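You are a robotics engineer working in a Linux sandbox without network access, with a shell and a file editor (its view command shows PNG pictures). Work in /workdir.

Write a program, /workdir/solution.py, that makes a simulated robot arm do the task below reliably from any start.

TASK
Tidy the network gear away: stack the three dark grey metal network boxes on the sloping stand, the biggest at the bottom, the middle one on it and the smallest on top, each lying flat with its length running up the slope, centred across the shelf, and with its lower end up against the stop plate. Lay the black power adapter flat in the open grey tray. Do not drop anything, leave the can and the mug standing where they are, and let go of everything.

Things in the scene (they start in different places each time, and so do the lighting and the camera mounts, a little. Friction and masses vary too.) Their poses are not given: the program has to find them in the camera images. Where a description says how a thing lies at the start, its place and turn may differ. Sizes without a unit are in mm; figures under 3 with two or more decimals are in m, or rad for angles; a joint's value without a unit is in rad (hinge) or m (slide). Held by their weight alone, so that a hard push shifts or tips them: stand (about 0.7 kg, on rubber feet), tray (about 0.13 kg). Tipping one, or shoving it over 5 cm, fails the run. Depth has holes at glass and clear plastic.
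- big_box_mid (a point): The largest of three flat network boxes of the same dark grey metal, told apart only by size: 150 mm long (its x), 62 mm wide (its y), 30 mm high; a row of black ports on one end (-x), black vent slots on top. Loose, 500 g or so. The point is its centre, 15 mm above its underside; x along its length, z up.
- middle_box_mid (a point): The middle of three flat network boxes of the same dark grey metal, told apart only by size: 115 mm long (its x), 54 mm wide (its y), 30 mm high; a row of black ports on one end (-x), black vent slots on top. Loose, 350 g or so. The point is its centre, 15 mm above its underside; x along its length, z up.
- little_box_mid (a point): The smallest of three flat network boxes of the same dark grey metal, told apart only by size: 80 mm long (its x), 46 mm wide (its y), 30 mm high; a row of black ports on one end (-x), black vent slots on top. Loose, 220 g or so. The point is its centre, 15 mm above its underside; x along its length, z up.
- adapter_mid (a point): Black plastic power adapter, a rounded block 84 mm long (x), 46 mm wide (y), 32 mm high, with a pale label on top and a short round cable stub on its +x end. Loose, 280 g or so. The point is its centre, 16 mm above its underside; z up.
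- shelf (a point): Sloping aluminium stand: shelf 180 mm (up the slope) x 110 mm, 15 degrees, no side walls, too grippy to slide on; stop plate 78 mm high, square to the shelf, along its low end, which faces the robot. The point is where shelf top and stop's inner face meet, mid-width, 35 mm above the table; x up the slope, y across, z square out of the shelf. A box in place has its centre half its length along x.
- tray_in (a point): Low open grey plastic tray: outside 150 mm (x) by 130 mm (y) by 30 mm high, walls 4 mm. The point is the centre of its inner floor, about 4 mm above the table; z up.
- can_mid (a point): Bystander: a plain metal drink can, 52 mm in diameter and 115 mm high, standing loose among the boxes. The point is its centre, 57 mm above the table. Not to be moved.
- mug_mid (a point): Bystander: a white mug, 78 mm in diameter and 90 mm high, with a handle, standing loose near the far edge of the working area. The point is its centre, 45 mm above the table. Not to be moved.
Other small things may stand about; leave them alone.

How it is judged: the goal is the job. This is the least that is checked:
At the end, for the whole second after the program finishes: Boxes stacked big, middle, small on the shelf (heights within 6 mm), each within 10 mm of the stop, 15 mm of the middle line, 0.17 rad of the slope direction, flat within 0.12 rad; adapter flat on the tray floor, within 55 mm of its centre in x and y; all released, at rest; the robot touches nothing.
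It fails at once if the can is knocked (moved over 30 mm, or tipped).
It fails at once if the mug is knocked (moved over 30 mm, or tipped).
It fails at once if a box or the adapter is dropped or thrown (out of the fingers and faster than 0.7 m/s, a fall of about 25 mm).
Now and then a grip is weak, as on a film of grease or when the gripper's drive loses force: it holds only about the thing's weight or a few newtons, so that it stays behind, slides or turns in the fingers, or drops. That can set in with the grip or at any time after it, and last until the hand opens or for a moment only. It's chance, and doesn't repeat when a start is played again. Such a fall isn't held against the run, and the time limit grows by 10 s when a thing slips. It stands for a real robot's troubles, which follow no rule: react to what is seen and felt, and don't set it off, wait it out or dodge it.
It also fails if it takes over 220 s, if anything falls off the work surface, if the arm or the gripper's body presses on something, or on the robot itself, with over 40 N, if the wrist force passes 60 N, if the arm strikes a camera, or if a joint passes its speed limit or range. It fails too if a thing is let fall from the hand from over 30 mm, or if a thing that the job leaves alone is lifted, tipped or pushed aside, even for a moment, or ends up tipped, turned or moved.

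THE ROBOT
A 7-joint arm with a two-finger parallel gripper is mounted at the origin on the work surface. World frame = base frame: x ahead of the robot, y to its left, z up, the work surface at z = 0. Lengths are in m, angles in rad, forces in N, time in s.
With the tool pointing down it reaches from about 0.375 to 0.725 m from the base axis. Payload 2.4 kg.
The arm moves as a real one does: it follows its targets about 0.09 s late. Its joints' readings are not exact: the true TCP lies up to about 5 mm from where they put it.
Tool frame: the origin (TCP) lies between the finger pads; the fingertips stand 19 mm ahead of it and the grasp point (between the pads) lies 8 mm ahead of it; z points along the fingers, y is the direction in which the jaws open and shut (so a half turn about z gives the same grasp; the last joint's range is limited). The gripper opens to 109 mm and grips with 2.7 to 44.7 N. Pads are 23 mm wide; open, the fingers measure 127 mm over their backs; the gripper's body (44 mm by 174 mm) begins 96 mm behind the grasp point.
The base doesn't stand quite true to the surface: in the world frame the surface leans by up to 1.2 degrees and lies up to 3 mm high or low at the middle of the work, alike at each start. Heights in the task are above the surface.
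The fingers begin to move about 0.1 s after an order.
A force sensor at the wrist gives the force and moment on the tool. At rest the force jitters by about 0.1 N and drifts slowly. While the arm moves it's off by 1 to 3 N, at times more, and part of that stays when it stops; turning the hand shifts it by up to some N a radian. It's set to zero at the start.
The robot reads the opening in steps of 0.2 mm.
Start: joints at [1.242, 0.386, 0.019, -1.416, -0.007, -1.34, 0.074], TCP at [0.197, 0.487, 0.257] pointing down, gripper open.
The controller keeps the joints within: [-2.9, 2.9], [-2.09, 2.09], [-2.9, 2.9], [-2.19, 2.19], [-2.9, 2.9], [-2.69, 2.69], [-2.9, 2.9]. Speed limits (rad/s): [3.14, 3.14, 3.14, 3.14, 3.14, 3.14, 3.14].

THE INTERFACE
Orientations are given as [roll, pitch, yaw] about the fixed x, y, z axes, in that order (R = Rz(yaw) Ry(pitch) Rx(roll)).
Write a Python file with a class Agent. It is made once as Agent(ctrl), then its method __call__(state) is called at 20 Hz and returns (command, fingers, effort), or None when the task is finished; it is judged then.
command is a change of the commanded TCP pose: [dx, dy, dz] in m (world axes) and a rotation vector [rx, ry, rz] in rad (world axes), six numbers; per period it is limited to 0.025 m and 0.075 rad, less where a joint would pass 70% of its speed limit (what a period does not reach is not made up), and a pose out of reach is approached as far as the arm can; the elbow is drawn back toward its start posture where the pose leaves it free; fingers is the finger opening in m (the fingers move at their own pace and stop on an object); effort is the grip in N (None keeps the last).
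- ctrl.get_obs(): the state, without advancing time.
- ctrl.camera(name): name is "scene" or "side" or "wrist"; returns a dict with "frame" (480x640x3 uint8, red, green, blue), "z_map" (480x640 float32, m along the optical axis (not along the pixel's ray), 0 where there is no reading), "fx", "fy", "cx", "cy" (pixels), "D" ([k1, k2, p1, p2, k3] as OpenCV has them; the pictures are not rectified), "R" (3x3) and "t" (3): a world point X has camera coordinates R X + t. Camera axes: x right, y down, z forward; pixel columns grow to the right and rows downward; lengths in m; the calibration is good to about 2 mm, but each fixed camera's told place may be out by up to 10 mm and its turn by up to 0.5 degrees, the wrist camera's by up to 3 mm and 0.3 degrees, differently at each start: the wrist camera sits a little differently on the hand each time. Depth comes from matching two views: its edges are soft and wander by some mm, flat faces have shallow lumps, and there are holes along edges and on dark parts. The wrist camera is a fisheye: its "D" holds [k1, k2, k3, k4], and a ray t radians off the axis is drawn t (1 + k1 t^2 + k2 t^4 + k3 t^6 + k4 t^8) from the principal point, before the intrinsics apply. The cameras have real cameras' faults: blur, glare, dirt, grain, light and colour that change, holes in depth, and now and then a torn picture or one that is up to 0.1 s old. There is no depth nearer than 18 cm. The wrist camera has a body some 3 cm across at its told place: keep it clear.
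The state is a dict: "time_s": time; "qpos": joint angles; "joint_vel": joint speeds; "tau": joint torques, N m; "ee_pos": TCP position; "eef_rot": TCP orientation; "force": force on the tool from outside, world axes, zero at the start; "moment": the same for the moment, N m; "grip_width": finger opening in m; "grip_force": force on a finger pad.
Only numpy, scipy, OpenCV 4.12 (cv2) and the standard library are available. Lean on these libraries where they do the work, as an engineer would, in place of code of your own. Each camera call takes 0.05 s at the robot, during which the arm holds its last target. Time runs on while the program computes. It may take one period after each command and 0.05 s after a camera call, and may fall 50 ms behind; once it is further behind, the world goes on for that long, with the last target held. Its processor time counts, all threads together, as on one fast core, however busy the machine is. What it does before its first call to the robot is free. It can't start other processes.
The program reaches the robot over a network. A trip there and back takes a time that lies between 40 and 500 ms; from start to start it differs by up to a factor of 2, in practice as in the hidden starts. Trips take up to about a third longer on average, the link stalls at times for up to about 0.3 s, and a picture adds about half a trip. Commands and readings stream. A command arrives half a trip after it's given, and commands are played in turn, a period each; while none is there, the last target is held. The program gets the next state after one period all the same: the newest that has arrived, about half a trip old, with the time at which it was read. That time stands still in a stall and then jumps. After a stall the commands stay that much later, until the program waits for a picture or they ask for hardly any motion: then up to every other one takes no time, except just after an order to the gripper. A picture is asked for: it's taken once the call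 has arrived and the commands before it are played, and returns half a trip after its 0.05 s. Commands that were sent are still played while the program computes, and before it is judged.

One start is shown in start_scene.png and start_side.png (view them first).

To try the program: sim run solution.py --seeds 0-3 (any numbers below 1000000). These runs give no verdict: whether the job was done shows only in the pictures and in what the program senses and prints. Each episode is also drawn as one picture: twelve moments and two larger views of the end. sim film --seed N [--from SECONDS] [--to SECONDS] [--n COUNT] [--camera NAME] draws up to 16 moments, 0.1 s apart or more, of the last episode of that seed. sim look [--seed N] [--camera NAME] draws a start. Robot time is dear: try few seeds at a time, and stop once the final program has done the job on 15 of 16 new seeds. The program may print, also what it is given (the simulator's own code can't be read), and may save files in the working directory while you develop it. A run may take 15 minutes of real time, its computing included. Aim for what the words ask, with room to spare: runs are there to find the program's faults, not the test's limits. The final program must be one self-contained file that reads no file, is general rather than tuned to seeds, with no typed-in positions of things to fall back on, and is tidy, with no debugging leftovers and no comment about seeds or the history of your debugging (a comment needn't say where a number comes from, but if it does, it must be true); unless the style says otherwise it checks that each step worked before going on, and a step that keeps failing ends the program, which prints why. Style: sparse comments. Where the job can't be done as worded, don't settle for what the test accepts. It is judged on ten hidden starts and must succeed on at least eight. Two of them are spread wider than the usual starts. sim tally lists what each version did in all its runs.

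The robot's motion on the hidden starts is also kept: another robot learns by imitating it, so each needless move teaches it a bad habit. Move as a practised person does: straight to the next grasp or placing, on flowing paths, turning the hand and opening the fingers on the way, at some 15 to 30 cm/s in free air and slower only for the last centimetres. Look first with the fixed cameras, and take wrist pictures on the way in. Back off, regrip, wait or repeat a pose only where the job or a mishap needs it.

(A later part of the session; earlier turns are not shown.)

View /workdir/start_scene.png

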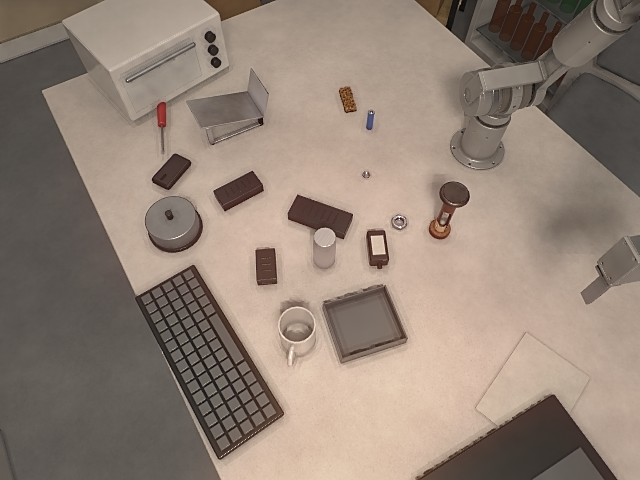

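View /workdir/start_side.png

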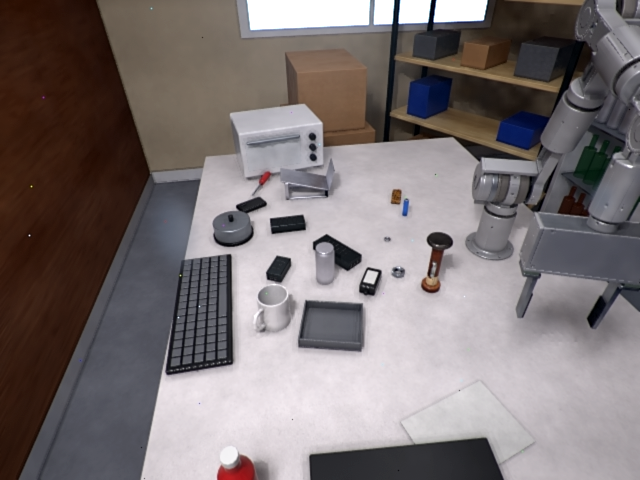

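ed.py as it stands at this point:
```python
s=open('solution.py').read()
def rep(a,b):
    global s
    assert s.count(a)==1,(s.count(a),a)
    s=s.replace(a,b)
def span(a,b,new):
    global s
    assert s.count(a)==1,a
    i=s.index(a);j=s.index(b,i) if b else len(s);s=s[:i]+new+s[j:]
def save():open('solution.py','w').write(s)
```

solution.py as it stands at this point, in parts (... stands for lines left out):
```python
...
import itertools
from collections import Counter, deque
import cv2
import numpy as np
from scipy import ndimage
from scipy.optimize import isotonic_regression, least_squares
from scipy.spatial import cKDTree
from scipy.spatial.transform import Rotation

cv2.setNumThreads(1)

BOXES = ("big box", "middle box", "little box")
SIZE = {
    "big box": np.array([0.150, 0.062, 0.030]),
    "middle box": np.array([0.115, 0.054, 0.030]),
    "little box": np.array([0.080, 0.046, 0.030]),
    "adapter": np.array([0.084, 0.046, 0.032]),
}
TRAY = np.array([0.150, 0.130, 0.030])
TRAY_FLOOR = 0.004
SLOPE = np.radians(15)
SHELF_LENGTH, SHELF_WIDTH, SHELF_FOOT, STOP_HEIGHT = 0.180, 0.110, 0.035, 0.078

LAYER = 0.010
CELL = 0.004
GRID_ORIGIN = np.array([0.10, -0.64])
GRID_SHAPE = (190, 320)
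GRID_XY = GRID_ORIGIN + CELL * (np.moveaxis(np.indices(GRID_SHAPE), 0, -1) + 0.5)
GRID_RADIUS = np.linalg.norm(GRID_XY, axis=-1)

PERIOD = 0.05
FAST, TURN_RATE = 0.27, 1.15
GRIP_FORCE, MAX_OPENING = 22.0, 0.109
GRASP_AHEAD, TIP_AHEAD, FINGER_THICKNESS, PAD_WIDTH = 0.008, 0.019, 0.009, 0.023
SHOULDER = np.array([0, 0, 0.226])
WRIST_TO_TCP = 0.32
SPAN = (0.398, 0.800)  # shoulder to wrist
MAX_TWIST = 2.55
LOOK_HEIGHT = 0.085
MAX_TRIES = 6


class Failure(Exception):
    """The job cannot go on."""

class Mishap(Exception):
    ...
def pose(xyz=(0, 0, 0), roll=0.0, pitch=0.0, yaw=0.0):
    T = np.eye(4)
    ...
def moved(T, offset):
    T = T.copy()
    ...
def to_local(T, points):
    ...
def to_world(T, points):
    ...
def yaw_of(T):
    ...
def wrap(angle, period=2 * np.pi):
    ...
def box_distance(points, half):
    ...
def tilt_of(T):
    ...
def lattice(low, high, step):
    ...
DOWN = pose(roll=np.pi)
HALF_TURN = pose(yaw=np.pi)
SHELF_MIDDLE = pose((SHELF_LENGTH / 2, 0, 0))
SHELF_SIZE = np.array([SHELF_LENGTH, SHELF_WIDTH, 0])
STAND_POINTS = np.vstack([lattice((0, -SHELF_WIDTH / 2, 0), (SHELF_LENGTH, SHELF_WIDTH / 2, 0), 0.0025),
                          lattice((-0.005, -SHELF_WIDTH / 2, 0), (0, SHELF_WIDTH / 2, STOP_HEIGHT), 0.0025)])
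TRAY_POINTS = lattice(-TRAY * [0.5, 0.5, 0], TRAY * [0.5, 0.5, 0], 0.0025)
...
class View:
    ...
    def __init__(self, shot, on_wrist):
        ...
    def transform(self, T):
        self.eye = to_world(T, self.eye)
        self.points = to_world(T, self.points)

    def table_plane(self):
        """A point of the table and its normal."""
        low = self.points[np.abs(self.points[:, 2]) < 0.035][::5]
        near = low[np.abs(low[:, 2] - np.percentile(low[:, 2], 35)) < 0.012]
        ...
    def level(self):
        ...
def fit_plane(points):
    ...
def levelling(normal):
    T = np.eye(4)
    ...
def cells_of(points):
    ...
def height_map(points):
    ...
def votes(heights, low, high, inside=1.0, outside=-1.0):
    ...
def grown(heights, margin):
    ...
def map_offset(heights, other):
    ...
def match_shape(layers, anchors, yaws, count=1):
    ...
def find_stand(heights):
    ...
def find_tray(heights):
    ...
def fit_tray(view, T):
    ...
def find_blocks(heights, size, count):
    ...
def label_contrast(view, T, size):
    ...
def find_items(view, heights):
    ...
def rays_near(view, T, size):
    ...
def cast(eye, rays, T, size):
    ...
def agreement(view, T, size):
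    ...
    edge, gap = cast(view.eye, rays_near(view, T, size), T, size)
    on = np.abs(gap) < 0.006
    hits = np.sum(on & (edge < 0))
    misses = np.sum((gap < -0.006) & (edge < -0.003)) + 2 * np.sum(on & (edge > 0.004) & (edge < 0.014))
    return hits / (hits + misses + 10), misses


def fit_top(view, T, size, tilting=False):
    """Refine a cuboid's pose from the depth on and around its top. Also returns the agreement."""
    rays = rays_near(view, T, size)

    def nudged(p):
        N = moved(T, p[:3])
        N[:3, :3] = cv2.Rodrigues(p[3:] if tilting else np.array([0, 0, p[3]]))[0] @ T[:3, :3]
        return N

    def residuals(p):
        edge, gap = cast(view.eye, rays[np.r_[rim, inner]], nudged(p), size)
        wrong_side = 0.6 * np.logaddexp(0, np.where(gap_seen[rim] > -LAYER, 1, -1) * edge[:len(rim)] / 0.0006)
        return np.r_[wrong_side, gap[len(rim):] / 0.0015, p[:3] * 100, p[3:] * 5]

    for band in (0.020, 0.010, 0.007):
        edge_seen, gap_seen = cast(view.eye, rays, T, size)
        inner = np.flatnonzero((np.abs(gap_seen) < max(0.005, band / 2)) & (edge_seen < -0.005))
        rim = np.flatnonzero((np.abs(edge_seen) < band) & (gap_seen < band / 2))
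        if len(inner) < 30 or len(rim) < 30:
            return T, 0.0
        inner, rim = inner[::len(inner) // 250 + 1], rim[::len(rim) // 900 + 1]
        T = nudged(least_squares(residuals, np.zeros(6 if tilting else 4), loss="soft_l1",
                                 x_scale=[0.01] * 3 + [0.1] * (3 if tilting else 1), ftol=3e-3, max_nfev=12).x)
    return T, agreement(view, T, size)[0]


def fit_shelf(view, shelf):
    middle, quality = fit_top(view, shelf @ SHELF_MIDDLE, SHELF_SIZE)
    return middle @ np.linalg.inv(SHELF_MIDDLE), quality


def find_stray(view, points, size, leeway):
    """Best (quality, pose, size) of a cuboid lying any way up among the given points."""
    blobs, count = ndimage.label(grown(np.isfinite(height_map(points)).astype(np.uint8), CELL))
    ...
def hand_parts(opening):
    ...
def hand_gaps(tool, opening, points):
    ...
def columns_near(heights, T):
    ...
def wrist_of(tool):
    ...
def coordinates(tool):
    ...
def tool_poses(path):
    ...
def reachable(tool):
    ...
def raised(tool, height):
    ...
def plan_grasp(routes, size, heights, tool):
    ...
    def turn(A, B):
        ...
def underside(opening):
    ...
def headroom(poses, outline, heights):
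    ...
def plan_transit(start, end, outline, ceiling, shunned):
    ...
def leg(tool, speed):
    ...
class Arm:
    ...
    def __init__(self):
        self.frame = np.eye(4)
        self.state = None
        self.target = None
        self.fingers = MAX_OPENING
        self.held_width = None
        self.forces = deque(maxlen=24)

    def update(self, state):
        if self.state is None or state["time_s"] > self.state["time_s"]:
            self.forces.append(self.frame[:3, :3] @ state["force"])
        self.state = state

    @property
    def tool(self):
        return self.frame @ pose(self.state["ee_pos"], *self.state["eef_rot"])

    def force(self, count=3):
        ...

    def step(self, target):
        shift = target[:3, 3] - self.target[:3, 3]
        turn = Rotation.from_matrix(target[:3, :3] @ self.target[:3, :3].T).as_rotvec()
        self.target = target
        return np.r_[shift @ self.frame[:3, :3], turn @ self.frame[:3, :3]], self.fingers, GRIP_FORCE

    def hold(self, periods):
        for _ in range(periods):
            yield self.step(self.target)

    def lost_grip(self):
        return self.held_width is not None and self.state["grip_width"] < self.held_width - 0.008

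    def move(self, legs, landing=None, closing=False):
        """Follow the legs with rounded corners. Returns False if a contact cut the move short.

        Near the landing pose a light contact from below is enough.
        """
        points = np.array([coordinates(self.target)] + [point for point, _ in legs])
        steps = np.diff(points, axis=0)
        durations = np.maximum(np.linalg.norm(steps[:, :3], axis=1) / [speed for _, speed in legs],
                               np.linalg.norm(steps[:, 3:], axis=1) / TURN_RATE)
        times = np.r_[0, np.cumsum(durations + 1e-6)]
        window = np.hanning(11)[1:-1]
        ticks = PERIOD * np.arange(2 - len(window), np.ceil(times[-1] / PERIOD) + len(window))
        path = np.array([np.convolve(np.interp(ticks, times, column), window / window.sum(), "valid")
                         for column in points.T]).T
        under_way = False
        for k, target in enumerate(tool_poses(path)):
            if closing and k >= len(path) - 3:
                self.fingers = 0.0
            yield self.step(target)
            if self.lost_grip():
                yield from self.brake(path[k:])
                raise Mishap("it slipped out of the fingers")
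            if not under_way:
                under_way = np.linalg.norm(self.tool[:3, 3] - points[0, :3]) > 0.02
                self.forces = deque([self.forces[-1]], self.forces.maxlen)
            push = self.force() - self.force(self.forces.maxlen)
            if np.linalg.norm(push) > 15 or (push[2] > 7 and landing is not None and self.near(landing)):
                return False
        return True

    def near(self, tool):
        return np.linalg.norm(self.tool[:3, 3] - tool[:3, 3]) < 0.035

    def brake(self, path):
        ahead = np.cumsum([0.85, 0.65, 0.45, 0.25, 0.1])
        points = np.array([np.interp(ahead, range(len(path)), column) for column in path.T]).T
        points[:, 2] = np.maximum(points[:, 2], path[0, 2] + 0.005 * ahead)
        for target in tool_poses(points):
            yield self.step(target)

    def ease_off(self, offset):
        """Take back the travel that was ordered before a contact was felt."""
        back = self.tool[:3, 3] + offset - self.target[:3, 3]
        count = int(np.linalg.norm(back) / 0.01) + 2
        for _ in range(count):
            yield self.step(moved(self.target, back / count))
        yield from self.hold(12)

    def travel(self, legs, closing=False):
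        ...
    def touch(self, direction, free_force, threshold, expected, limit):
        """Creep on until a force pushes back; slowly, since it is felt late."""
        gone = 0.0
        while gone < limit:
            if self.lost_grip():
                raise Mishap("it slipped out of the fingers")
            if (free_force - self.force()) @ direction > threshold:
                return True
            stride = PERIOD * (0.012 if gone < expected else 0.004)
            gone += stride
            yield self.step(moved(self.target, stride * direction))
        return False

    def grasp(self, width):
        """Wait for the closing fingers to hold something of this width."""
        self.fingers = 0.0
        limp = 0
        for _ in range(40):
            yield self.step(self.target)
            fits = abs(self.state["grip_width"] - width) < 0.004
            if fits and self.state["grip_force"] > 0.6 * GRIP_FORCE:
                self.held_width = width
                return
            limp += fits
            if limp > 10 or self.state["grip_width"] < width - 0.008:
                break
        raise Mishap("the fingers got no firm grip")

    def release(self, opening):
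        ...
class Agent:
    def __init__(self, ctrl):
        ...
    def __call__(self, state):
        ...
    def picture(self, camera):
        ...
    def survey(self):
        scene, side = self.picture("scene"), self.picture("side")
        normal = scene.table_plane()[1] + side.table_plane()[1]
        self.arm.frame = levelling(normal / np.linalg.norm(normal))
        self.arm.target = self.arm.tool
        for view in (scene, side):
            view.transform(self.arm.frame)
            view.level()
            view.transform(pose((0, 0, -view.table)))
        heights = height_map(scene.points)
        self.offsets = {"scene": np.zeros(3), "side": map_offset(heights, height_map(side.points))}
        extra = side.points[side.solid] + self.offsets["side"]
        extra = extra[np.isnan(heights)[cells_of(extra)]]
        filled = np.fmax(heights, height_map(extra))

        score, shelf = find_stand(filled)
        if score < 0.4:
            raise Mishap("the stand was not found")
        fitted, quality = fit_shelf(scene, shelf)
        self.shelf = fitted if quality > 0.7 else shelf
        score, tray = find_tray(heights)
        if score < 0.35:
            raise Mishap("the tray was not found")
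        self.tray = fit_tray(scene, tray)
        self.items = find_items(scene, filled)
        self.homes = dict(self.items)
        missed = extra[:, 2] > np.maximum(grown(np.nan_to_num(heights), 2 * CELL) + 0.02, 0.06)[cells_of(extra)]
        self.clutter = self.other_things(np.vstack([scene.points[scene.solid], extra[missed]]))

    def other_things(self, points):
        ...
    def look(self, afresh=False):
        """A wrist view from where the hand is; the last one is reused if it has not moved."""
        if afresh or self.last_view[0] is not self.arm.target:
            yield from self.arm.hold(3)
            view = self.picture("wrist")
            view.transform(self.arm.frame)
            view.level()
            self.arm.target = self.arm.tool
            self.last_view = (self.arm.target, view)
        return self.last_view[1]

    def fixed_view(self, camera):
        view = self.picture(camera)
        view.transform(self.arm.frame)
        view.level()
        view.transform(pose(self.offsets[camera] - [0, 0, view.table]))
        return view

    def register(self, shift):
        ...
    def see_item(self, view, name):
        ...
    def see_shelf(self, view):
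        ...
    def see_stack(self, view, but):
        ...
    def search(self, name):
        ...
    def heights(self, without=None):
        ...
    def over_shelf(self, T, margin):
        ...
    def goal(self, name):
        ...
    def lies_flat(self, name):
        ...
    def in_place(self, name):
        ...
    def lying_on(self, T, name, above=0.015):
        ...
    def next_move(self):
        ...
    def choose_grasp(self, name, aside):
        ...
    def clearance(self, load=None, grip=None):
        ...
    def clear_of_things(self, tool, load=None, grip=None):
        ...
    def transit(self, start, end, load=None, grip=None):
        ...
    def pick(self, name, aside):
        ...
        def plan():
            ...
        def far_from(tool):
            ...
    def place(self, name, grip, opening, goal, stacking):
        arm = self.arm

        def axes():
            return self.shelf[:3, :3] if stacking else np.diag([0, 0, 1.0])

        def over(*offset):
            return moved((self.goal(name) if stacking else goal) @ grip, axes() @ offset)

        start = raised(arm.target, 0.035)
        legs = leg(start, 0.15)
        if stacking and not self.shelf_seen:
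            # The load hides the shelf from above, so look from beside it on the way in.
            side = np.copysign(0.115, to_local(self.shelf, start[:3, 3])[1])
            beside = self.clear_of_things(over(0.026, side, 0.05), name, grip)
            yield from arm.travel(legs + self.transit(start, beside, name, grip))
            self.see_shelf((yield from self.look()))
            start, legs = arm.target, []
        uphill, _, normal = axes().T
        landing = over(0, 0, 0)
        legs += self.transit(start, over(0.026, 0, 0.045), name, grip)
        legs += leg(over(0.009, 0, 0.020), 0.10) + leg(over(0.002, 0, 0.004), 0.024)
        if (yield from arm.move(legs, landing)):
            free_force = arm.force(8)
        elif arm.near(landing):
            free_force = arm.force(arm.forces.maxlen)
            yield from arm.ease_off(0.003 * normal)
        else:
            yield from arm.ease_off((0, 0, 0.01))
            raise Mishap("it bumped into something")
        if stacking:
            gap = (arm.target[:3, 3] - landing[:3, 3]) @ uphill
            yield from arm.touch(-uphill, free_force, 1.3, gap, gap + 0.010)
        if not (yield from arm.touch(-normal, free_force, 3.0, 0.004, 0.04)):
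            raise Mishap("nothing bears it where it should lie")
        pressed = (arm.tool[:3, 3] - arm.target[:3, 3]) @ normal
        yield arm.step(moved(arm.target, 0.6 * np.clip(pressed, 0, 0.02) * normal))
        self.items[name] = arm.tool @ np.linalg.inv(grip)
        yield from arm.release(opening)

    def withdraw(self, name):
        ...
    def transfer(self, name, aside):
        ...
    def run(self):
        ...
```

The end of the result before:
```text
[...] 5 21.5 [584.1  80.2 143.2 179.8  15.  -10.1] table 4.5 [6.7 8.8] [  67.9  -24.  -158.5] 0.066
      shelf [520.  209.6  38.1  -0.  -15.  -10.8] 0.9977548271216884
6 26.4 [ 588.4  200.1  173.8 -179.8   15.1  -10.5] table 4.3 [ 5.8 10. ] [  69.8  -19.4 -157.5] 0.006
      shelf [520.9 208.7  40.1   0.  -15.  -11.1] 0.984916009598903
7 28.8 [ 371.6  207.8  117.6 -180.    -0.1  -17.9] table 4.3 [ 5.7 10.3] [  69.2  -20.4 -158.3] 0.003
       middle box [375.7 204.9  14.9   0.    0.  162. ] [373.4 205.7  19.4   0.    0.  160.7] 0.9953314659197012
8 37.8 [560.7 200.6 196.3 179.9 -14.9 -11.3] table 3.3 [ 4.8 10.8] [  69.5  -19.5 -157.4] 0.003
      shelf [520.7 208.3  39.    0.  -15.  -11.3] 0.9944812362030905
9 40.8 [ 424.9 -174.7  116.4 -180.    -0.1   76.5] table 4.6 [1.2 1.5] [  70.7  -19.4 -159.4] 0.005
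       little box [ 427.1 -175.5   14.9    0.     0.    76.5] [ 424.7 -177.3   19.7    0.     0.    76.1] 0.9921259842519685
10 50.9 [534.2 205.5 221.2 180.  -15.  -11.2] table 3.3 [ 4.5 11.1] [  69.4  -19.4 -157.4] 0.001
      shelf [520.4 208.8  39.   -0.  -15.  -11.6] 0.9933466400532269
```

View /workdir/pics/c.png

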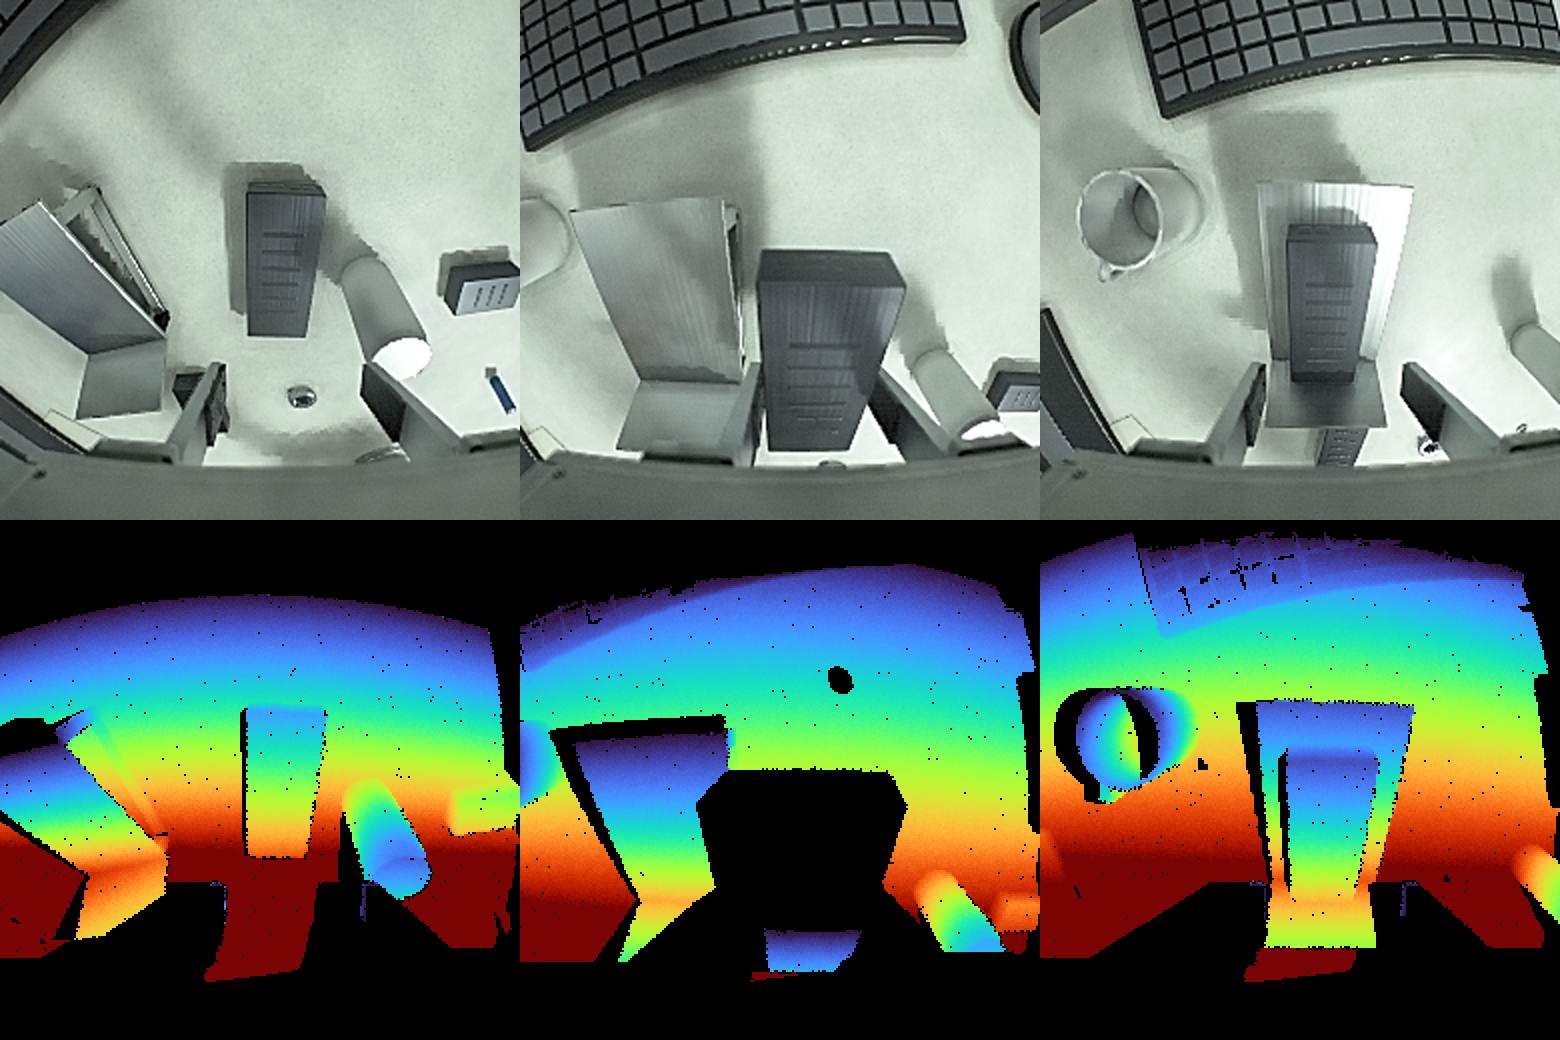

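```bash
cd /workdir; python3 - <<'E'
from ed import *
rep('LOOK_HEIGHT = 0.085','LOOK_HEIGHT = 0.095')
rep('0.110, 0.035, 0.078','0.110, 0.0355, 0.078')
rep('over(0.026, side, 0.05), name','over(0.026, side, 0.05 + 0.11 * max(-grip[0, 2], 0)), name')
rep('def fit_top(view, T, size, tilting=False):','def fit_top(view, T, size, tilting=False, height=None):')
rep('''        return np.r_[wrong_side, gap[len(rim):] / 0.0015, p[:3] * 100, p[3:] * 5]''','''        off_height = 0 if height is None else T[2, 3] + p[2] - height
        return np.r_[wrong_side, gap[len(rim):] / 0.0015, off_height / 0.0003, p[:3] * 100, p[3:] * 5]''')
rep('''def fit_shelf(view, shelf):
    middle, quality = fit_top(view, shelf @ SHELF_MIDDLE, SHELF_SIZE)''','''def fit_shelf(view, shelf):
    height = view.table + SHELF_FOOT + SHELF_LENGTH / 2 * np.sin(SLOPE)
    middle, quality = fit_top(view, shelf @ SHELF_MIDDLE, SHELF_SIZE, height=height)''')
rep('''        self.points = to_world(T, self.points)
''','''        self.points = to_world(T, self.points)

    def shift(self, offset):
        self.transform(pose(offset))
        self.table += offset[2]
''')
rep('view.transform(pose((0, 0, -view.table)))','view.shift((0, 0, -view.table))')
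rep('view.transform(pose(self.offsets[camera] - [0, 0, view.table]))','view.shift(self.offsets[camera] - [0, 0, view.table])')
rep('''            self.arm.target = self.arm.tool
            self.last_view''','''            self.arm.resync()
            self.last_view''')
rep('''    def hold(self, periods):''','''    def resync(self):
        """Drop any drift between the summed commands and the arm's pose."""
        settled = np.abs(self.state["joint_vel"]).max() < 0.015
        if settled or np.linalg.norm(self.tool[:3, 3] - self.target[:3, 3]) > 0.006:
            self.target = self.tool

    def hold(self, periods):''')
rep('GRIP_FORCE, MAX_OPENING = 22.0, 0.109','GRIP_FORCE, MAX_FORCE, MAX_OPENING = 22.0, 44.0, 0.109')
rep('self.fingers, GRIP_FORCE\n','self.fingers, self.effort\n')
rep('''        self.held_width = None
        self.forces''','''        self.effort = GRIP_FORCE
        self.held_width = None
        self.forces''')
rep('''        self.state = state

''','''        self.state = state
        if self.held_width is None or state["grip_force"] > 1.5 * GRIP_FORCE:
            self.effort = GRIP_FORCE
        elif state["grip_force"] < 0.7 * GRIP_FORCE:
            self.effort = MAX_FORCE

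''')
save()
E
cat > mk.sh <<'E'
cat solution.py hook.py > dev.py
mk(){ cat dev.py > dev_$1.py; cat >> dev_$1.py <<F
def tamper(s,r):
    if r is None or not s.tag.startswith('place'):return r
    n=s.tag[6:];c=s.__dict__.setdefault('cnt',Counter());d=s.arm.target[:3,3]-s.goal(n)[:3,3];h=np.linalg.norm(s.arm.target[:2,3]-s.homes[n][:2,3]);g=np.hypot(*d[:2])
    if c[n]<3 and (c[n] or ($2)):
        c[n]+=1;return r[0],.1,r[2]
    return r
Agent.tamper=tamper
F
}
mk a "h>g"; mk b "g<.062"; mk c "g<.03 and d[2]<.05"
cat dev.py > dev_d.py; cat >> dev_d.py <<F
_p=Agent.pick
def pick(s,n,a):
    g,o,goal=yield from _p(s,n,a);c=s.__dict__.setdefault('cnt',Counter());c[n]+=1
    if c[n]==1:g={'adapter':pose((0,0,-.012)),'big box':pose((0,0,-.013)),'middle box':pose(pitch=.35),'little box':pose(pitch=-.35)}[n]@g
    return g,o,goal
Agent.pick=pick
F
E
bash mk.sh; rm data/r*.pkl; sim run dev_b.py --seeds 3; sim run dev_c.py --seeds 4; sim run dev_d.py --seeds 7
```

```text
seed 3: stopped at 38.21 s: the force at the wrist passed 60 N (38.21 s, 1.4 s of it while the program computed)
  peaks (forces smoothed over 0.04 s; joint_speed as a share of its limit): {'wrist_N': 60.87, 'joint_speed': 0.55}
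  printed:
    6.0 adapter  grip [ 0.9 13.1 10. ] slack 12Trouble with the adapter: it slipped out of the fingers.
    SEARCH adapter 10.7
      found [ 450.7 -326.4   29.6    1.7    0.   170.9] [84. 32. 46.] wrist
      -> err [-13.4 -12.6   6.5   1.7   0.  167.9] False
    12.5 adapter aside grip [ 0.2 20.3  0. ] slack 12   touch True went 8.6 in 1.4sSEARCH adapter 19.2
      found [433.7 159.   20.1   2.    0.1  15.7] [84. 46. 32.] wrist
      -> err [ -4.9 473.   -3.    2.    0.1  12.7] False
    22.9 adapter  grip [ 1.8 13.5 10. ] slack 12   touch True went 6.8 in 1.0s  -> err [-0.2  0.  -0.3 -0.  -0.1 -0.4] True
    33.4 big box  grip [ 2.7 10.5  0. ] slack 12Trouble with the big box: it slipped out of the fingers.
seed 3 drawn, picture: /workdir/pics/film_21_3.png
1 run
seed 4: ran (55.76 s, 1.65 s of it while the program computed)
  peaks (forces smoothed over 0.04 s; joint_speed as a share of its limit): {'wrist_N': 59.68, 'joint_speed': 0.44}
  printed:
    7.3 adapter  grip [-0.7 12.5  0. ] slack 12Trouble with the adapter: it slipped out of the fingers.
    SEARCH adapter 12.7
      found [471.1 329.7  23.2   0.3   0.1 178.9] [84. 46. 32.] wrist
      -> err [  -5.6   27.4   -0.5    0.3    0.1 -180. ] True
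    16.9 big box  grip [-0.1 11.5  0. ] slack 12Trouble with the big box: it slipped out of the fingers.
    SEARCH big box 23.2
      found [ 615.  -259.2   75.1    0.9  -15.    11.5] [150.  62.  30.] wrist
      -> err [  1.7 -26.9   0.1  -0.2  -0.1  -4.2] False
    25.0 big box  grip [-0.2 11.7  0. ] slack 12   touch True went 4.8 in 0.8s   touch True went 7.2 in 1.1s  -> err [-1.3 -0.8 -0.1  0.2 -0.  -0.3] True
    35.6 middle box  grip [-0.1 12.1  0. ] slack 12   touch True went 0.0 in 0.0s   touch True went 0.0 in 0.0sSEARCH middle box 42.7
      found [ 577.2 -239.2   98.6   -0.2  -14.7   15.4] [115.  54.  30.] wrist
      -> err [-1.3  2.2 -0.  -0.3  0.3 -0.3] True
    47.4 little box  grip [ -0.9  11.8 -10. ] slack 12   touch True went 0.0 in 0.0s   touch True went 0.0 in 0.0sSEARCH little box 54.1
      found [ 556.9 -248.1  123.7   -0.4  -15.2   17.1] [80. 46. 30.] wrist
      -> err [-0.1 -2.  -0.3  0.1 -0.2  1.8] True
    Done: the boxes are stacked and the adapter is in the tray.
    saved 0
seed 4 drawn, picture: /workdir/pics/film_22_4.png
1 run
seed 7: ran (52.31 s, 1.55 s of it while the program computed)
  peaks (forces smoothed over 0.04 s; joint_speed as a share of its limit): {'wrist_N': 50.5, 'joint_speed': 0.58}
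  printed:
    8.2 adapter  grip [-0.  11.7  0. ] slack 12   touch True went 1.8 in 0.2sSEARCH adapter 14.6
      found [ 548.3 -408.8   26.    -0.5    0.1    0.5] [84. 46. 32.] wrist
      -> err [-0.8 -2.1 -0.3 -0.5  0.1  0.1] True
    20.3 big box  grip [-0.2 11.4  0. ] slack 12   touch True went 1.2 in 0.1s   touch True went 0.0 in 0.0sSEARCH big box 28.9
      found [460.6 353.5  74.5   0.2  14.9 168.4] [150.  62.  30.] wrist
      -> err [  -0.8    5.1   -0.1    0.2   -0.1 -179.9] True
    33.9 middle box  grip [-17.3  12.2 -10. ] slack 12   touch True went 5.4 in 0.9s   touch True went 0.0 in 0.0s  -> err [-0.7 -2.5  0.   0.1  0.2 -0.1] True
    45.1 little box  grip [-7.9 11.5  0. ] slack 12   touch True went 3.4 in 0.5s   touch True went 0.0 in 0.0s  -> err [ 0.   1.4 -0.1  0.3  0.1 -1.1] True
    Done: the boxes are stacked and the adapter is in the tray.
    saved 1
seed 7 drawn, picture: /workdir/pics/film_23_7.png
1 run
```

```bash
cd /workdir; sim film --seed 3 --from 36.9 --to 38.2 --n 8 --camera wrist
```

View /workdir/pics/part_1_3.png

```text
picture: /workdir/pics/part_1_3.png
```

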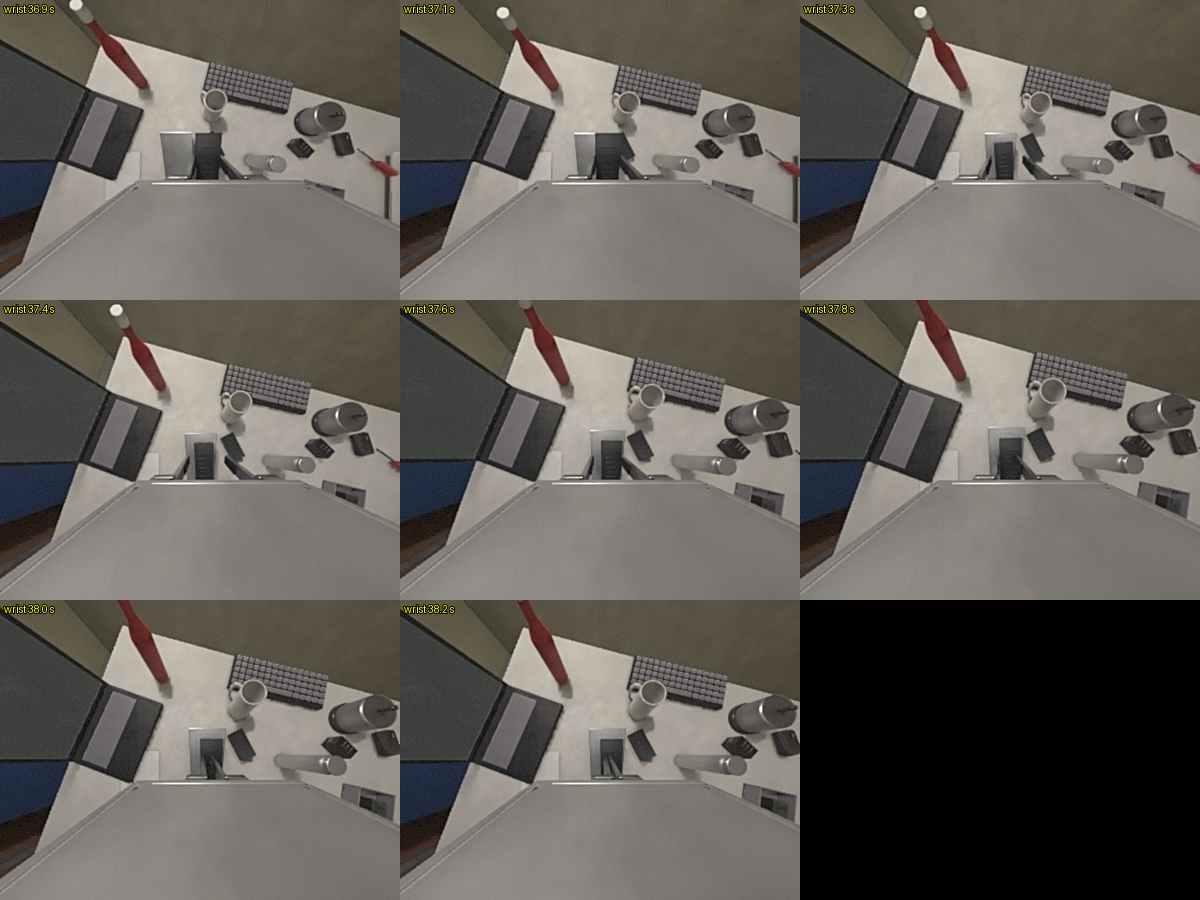

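```bash
cd /workdir; python3 - <<'E'
from ed import *
rep('''        legs += leg(over(0.009, 0, 0.020), 0.10) + leg(over(0.002, 0, 0.004), 0.024)
''','''        # Slow enough at the end to stop in time if the load has slid down or fallen under the fingers.
        legs += leg(over(0.011, 0, 0.021), 0.10) + leg(over(0.005, 0, 0.012), 0.024) + leg(over(0.001, 0, 0.004), 0.013)
''')
rep('''            if self.lost_grip():
                yield from self.brake(path[k:])
                raise Mishap("it slipped out of the fingers")
''','''            yield from self.check_grip(path[k:])
''')
span('    def brake(self','    def ease_off','''    def check_grip(self, path):
        """If the load is gone, brake along the path and pull up."""
        if self.lost_grip():
            ahead = np.cumsum([0.85, 0.65, 0.45, 0.25, 0.1])
            points = np.array([np.interp(ahead, range(len(path)), column) for column in path.T]).T
            points[:, 2] = np.maximum(points[:, 2], path[0, 2] + 0.008 * ahead)
            for target in tool_poses(points):
                yield self.step(target)
            raise Mishap("it slipped out of the fingers")

''')
rep('''            if self.lost_grip():
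                raise Mishap("it slipped out of the fingers")
            if (free''','''            yield from self.check_grip(coordinates(self.target)[None])
            if (free''')
rep('self.held_width - 0.008','self.held_width - 0.005')
rep('self.held_width = width','self.held_width = min(width, self.state["grip_width"])')
rep('self.items[name] = arm.tool @ np.linalg.inv(grip)','self.items[name] = landing @ np.linalg.inv(grip)')
rep('SPAN = (0.398, 0.800)','SPAN = (0.394, 0.800)')
rep('''        yield arm.step(moved(arm.target, 0.6 * np.clip(pressed, 0, 0.02) * normal))''','''        yield arm.step(moved(arm.target, 0.7 * np.clip(pressed, 0, 0.02) * normal))''')
save()
E
cat > t9.py <<'E'
exec(open('t5.py').read().split('ims=[]')[0])
rng=np.random.default_rng(0);a=Agent(C(pickle.load(open('data/g3.pkl','rb'))));a.survey();base=a.clutter[(a.clutter[:,0]<.33)];items=dict(a.items)
disc=lattice((-.027,-.027,.118),(.027,.027,.118),.002);disc=disc[np.hypot(disc[:,0],disc[:,1])<.027]
bad=0;G=[];T=[]
for i in range(400):
    n=list(SIZE)[i%4];r=rng.uniform(.38,.73);b=rng.uniform(-.25,.1);P=pose((r*np.cos(b),r*np.sin(b),.015),yaw=rng.uniform(-3,3))
    while 1:
        c=rng.uniform(-.13,.13,2)
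        if .046<box_distance(c,SIZE[n][:2]/2)<.08:break
    a.items={n:P};a.clutter=np.vstack([base,disc+to_world(P,np.r_[c,-.015])]);a.tray=pose((.45,.4,.004))
    t=time.process_time();p=a.choose_grasp(n,False);T.append(time.process_time()-t)
    if p is None:print(n,sh(P),c*1e3);continue
    G.append(hand_gaps(p[0]@p[1],p[2],a.clutter).min())
print(np.percentile(G,[0,2,10,50])*1e3,np.percentile(T,[50,95,100]))
E
OMP_NUM_THREADS=1 python3 t9.py; sed -i 's/if c\[n\]<3 and/if c[n]<2 and/; s/return r\[0\],.1,r\[2\]/return r[0],s.sizes[n][1]+.005,r[2]/' mk.sh; bash mk.sh; rm data/r*; sim run dev_b.py --seeds 3;  sim run dev_a.py --seeds 8
```

```text
[ 4.1 10.2 12.6 34.1] [0.  0.  0.2]
seed 3: ran (81.24 s, 2.38 s of it while the program computed)
  peaks (forces smoothed over 0.04 s; joint_speed as a share of its limit): {'wrist_N': 19.7, 'joint_speed': 0.62}
  printed:
    6.1 adapter  grip [ 0.9 13.1 10. ] slack 12Trouble with the adapter: it slipped out of the fingers.
    SEARCH adapter 10.5
      found [ 462.  -342.7   22.7    0.2   -0.1  174. ] [84. 46. 32.] wrist
      -> err [ -6.  -23.6  -0.3   0.2  -0.1 171.2] True
    14.8 big box  grip [ 0.3 11.3  0. ] slack 12Trouble with the big box: it slipped out of the fingers.
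    SEARCH big box 20.5
      found [473.3 288.9  76.   -0.  -15.1  15.6] [150.  62.  30.] wrist
      -> err [  0.7 -26.6  -0.   -0.1  -0.1  -0.5] False
    22.2 big box  grip [ 0.1 11.6  0. ] slack 12   touch True went 5.6 in 1.2s   touch True went 6.4 in 0.9s  -> err [-0.9  0.8 -0.2 -0.2  0.   0. ] True
    32.3 middle box  grip [ 0.1 11.3  0. ] slack 12Trouble with the middle box: it slipped out of the fingers.
      -> err [   6.2 -121.   -83.2    3.5   14.6   13. ] False
    38.9 middle box  grip [ 0.3 11.4  0. ] slack 12   touch True went 3.6 in 0.7s   touch True went 8.2 in 1.4s  -> err [-0.6  0.5 -0.3 -0.3  0.1  1. ] True
    50.5 little box  grip [ 1.  11.1  0. ] slack 12Trouble with the little box: it slipped out of the fingers.
    SEARCH little box 55.2
      found [406.   14.   30.1  -1.7   0.6  91.8] [80. 30. 46.] wrist
      -> err [-107.7 -270.7  -69.6   12.8    4.4   76. ] False
    59.8 little box aside grip [-0.2 20.2  0. ] slack 12   touch True went 8.2 in 1.4s  -> err [  64.  -511.2 -132.4   -5.1   10.9   43.2] False
    Trouble with the little box: it was not where it had been seen.
    SEARCH little box 69.8
      found [ 651.  -166.    19.     0.2    0.    58.9] [80. 46. 30.] wrist
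      -> err [  67.  -512.8 -127.8   10.5   11.    43.4] False
    71.7 little box  grip [-0.1  9.9  0. ] slack 12   touch True went 2.6 in 0.5s   touch True went 7.8 in 1.3s  -> err [-0.3  1.2 -0.6  0.1 -0.2  1.2] True
    Done: the boxes are stacked and the adapter is in the tray.
    saved 0
seed 3 drawn, picture: /workdir/pics/film_24_3.png
1 run
seed 8: ran (21.25 s, 1.63 s of it while the program computed)
  peaks (forces smoothed over 0.04 s; joint_speed as a share of its limit): {'wrist_N': 9.68, 'joint_speed': 0.2}
  printed:
    7.0 adapter  grip [ 0.2 12.1  0. ] slack 12Trouble with the adapter: it slipped out of the fingers.
    SEARCH adapter 10.8
      found [681.1 -53.   79.4 -18.4  -1.5 102.7] [46. 32. 84.] wrist
      -> err [-154.7 -377.2   56.   -18.4   -1.5  -66.1] False
    Stopped: the adapter stands on end.
    saved 1
seed 8 drawn, picture: /workdir/pics/film_25_8.png
1 run
```

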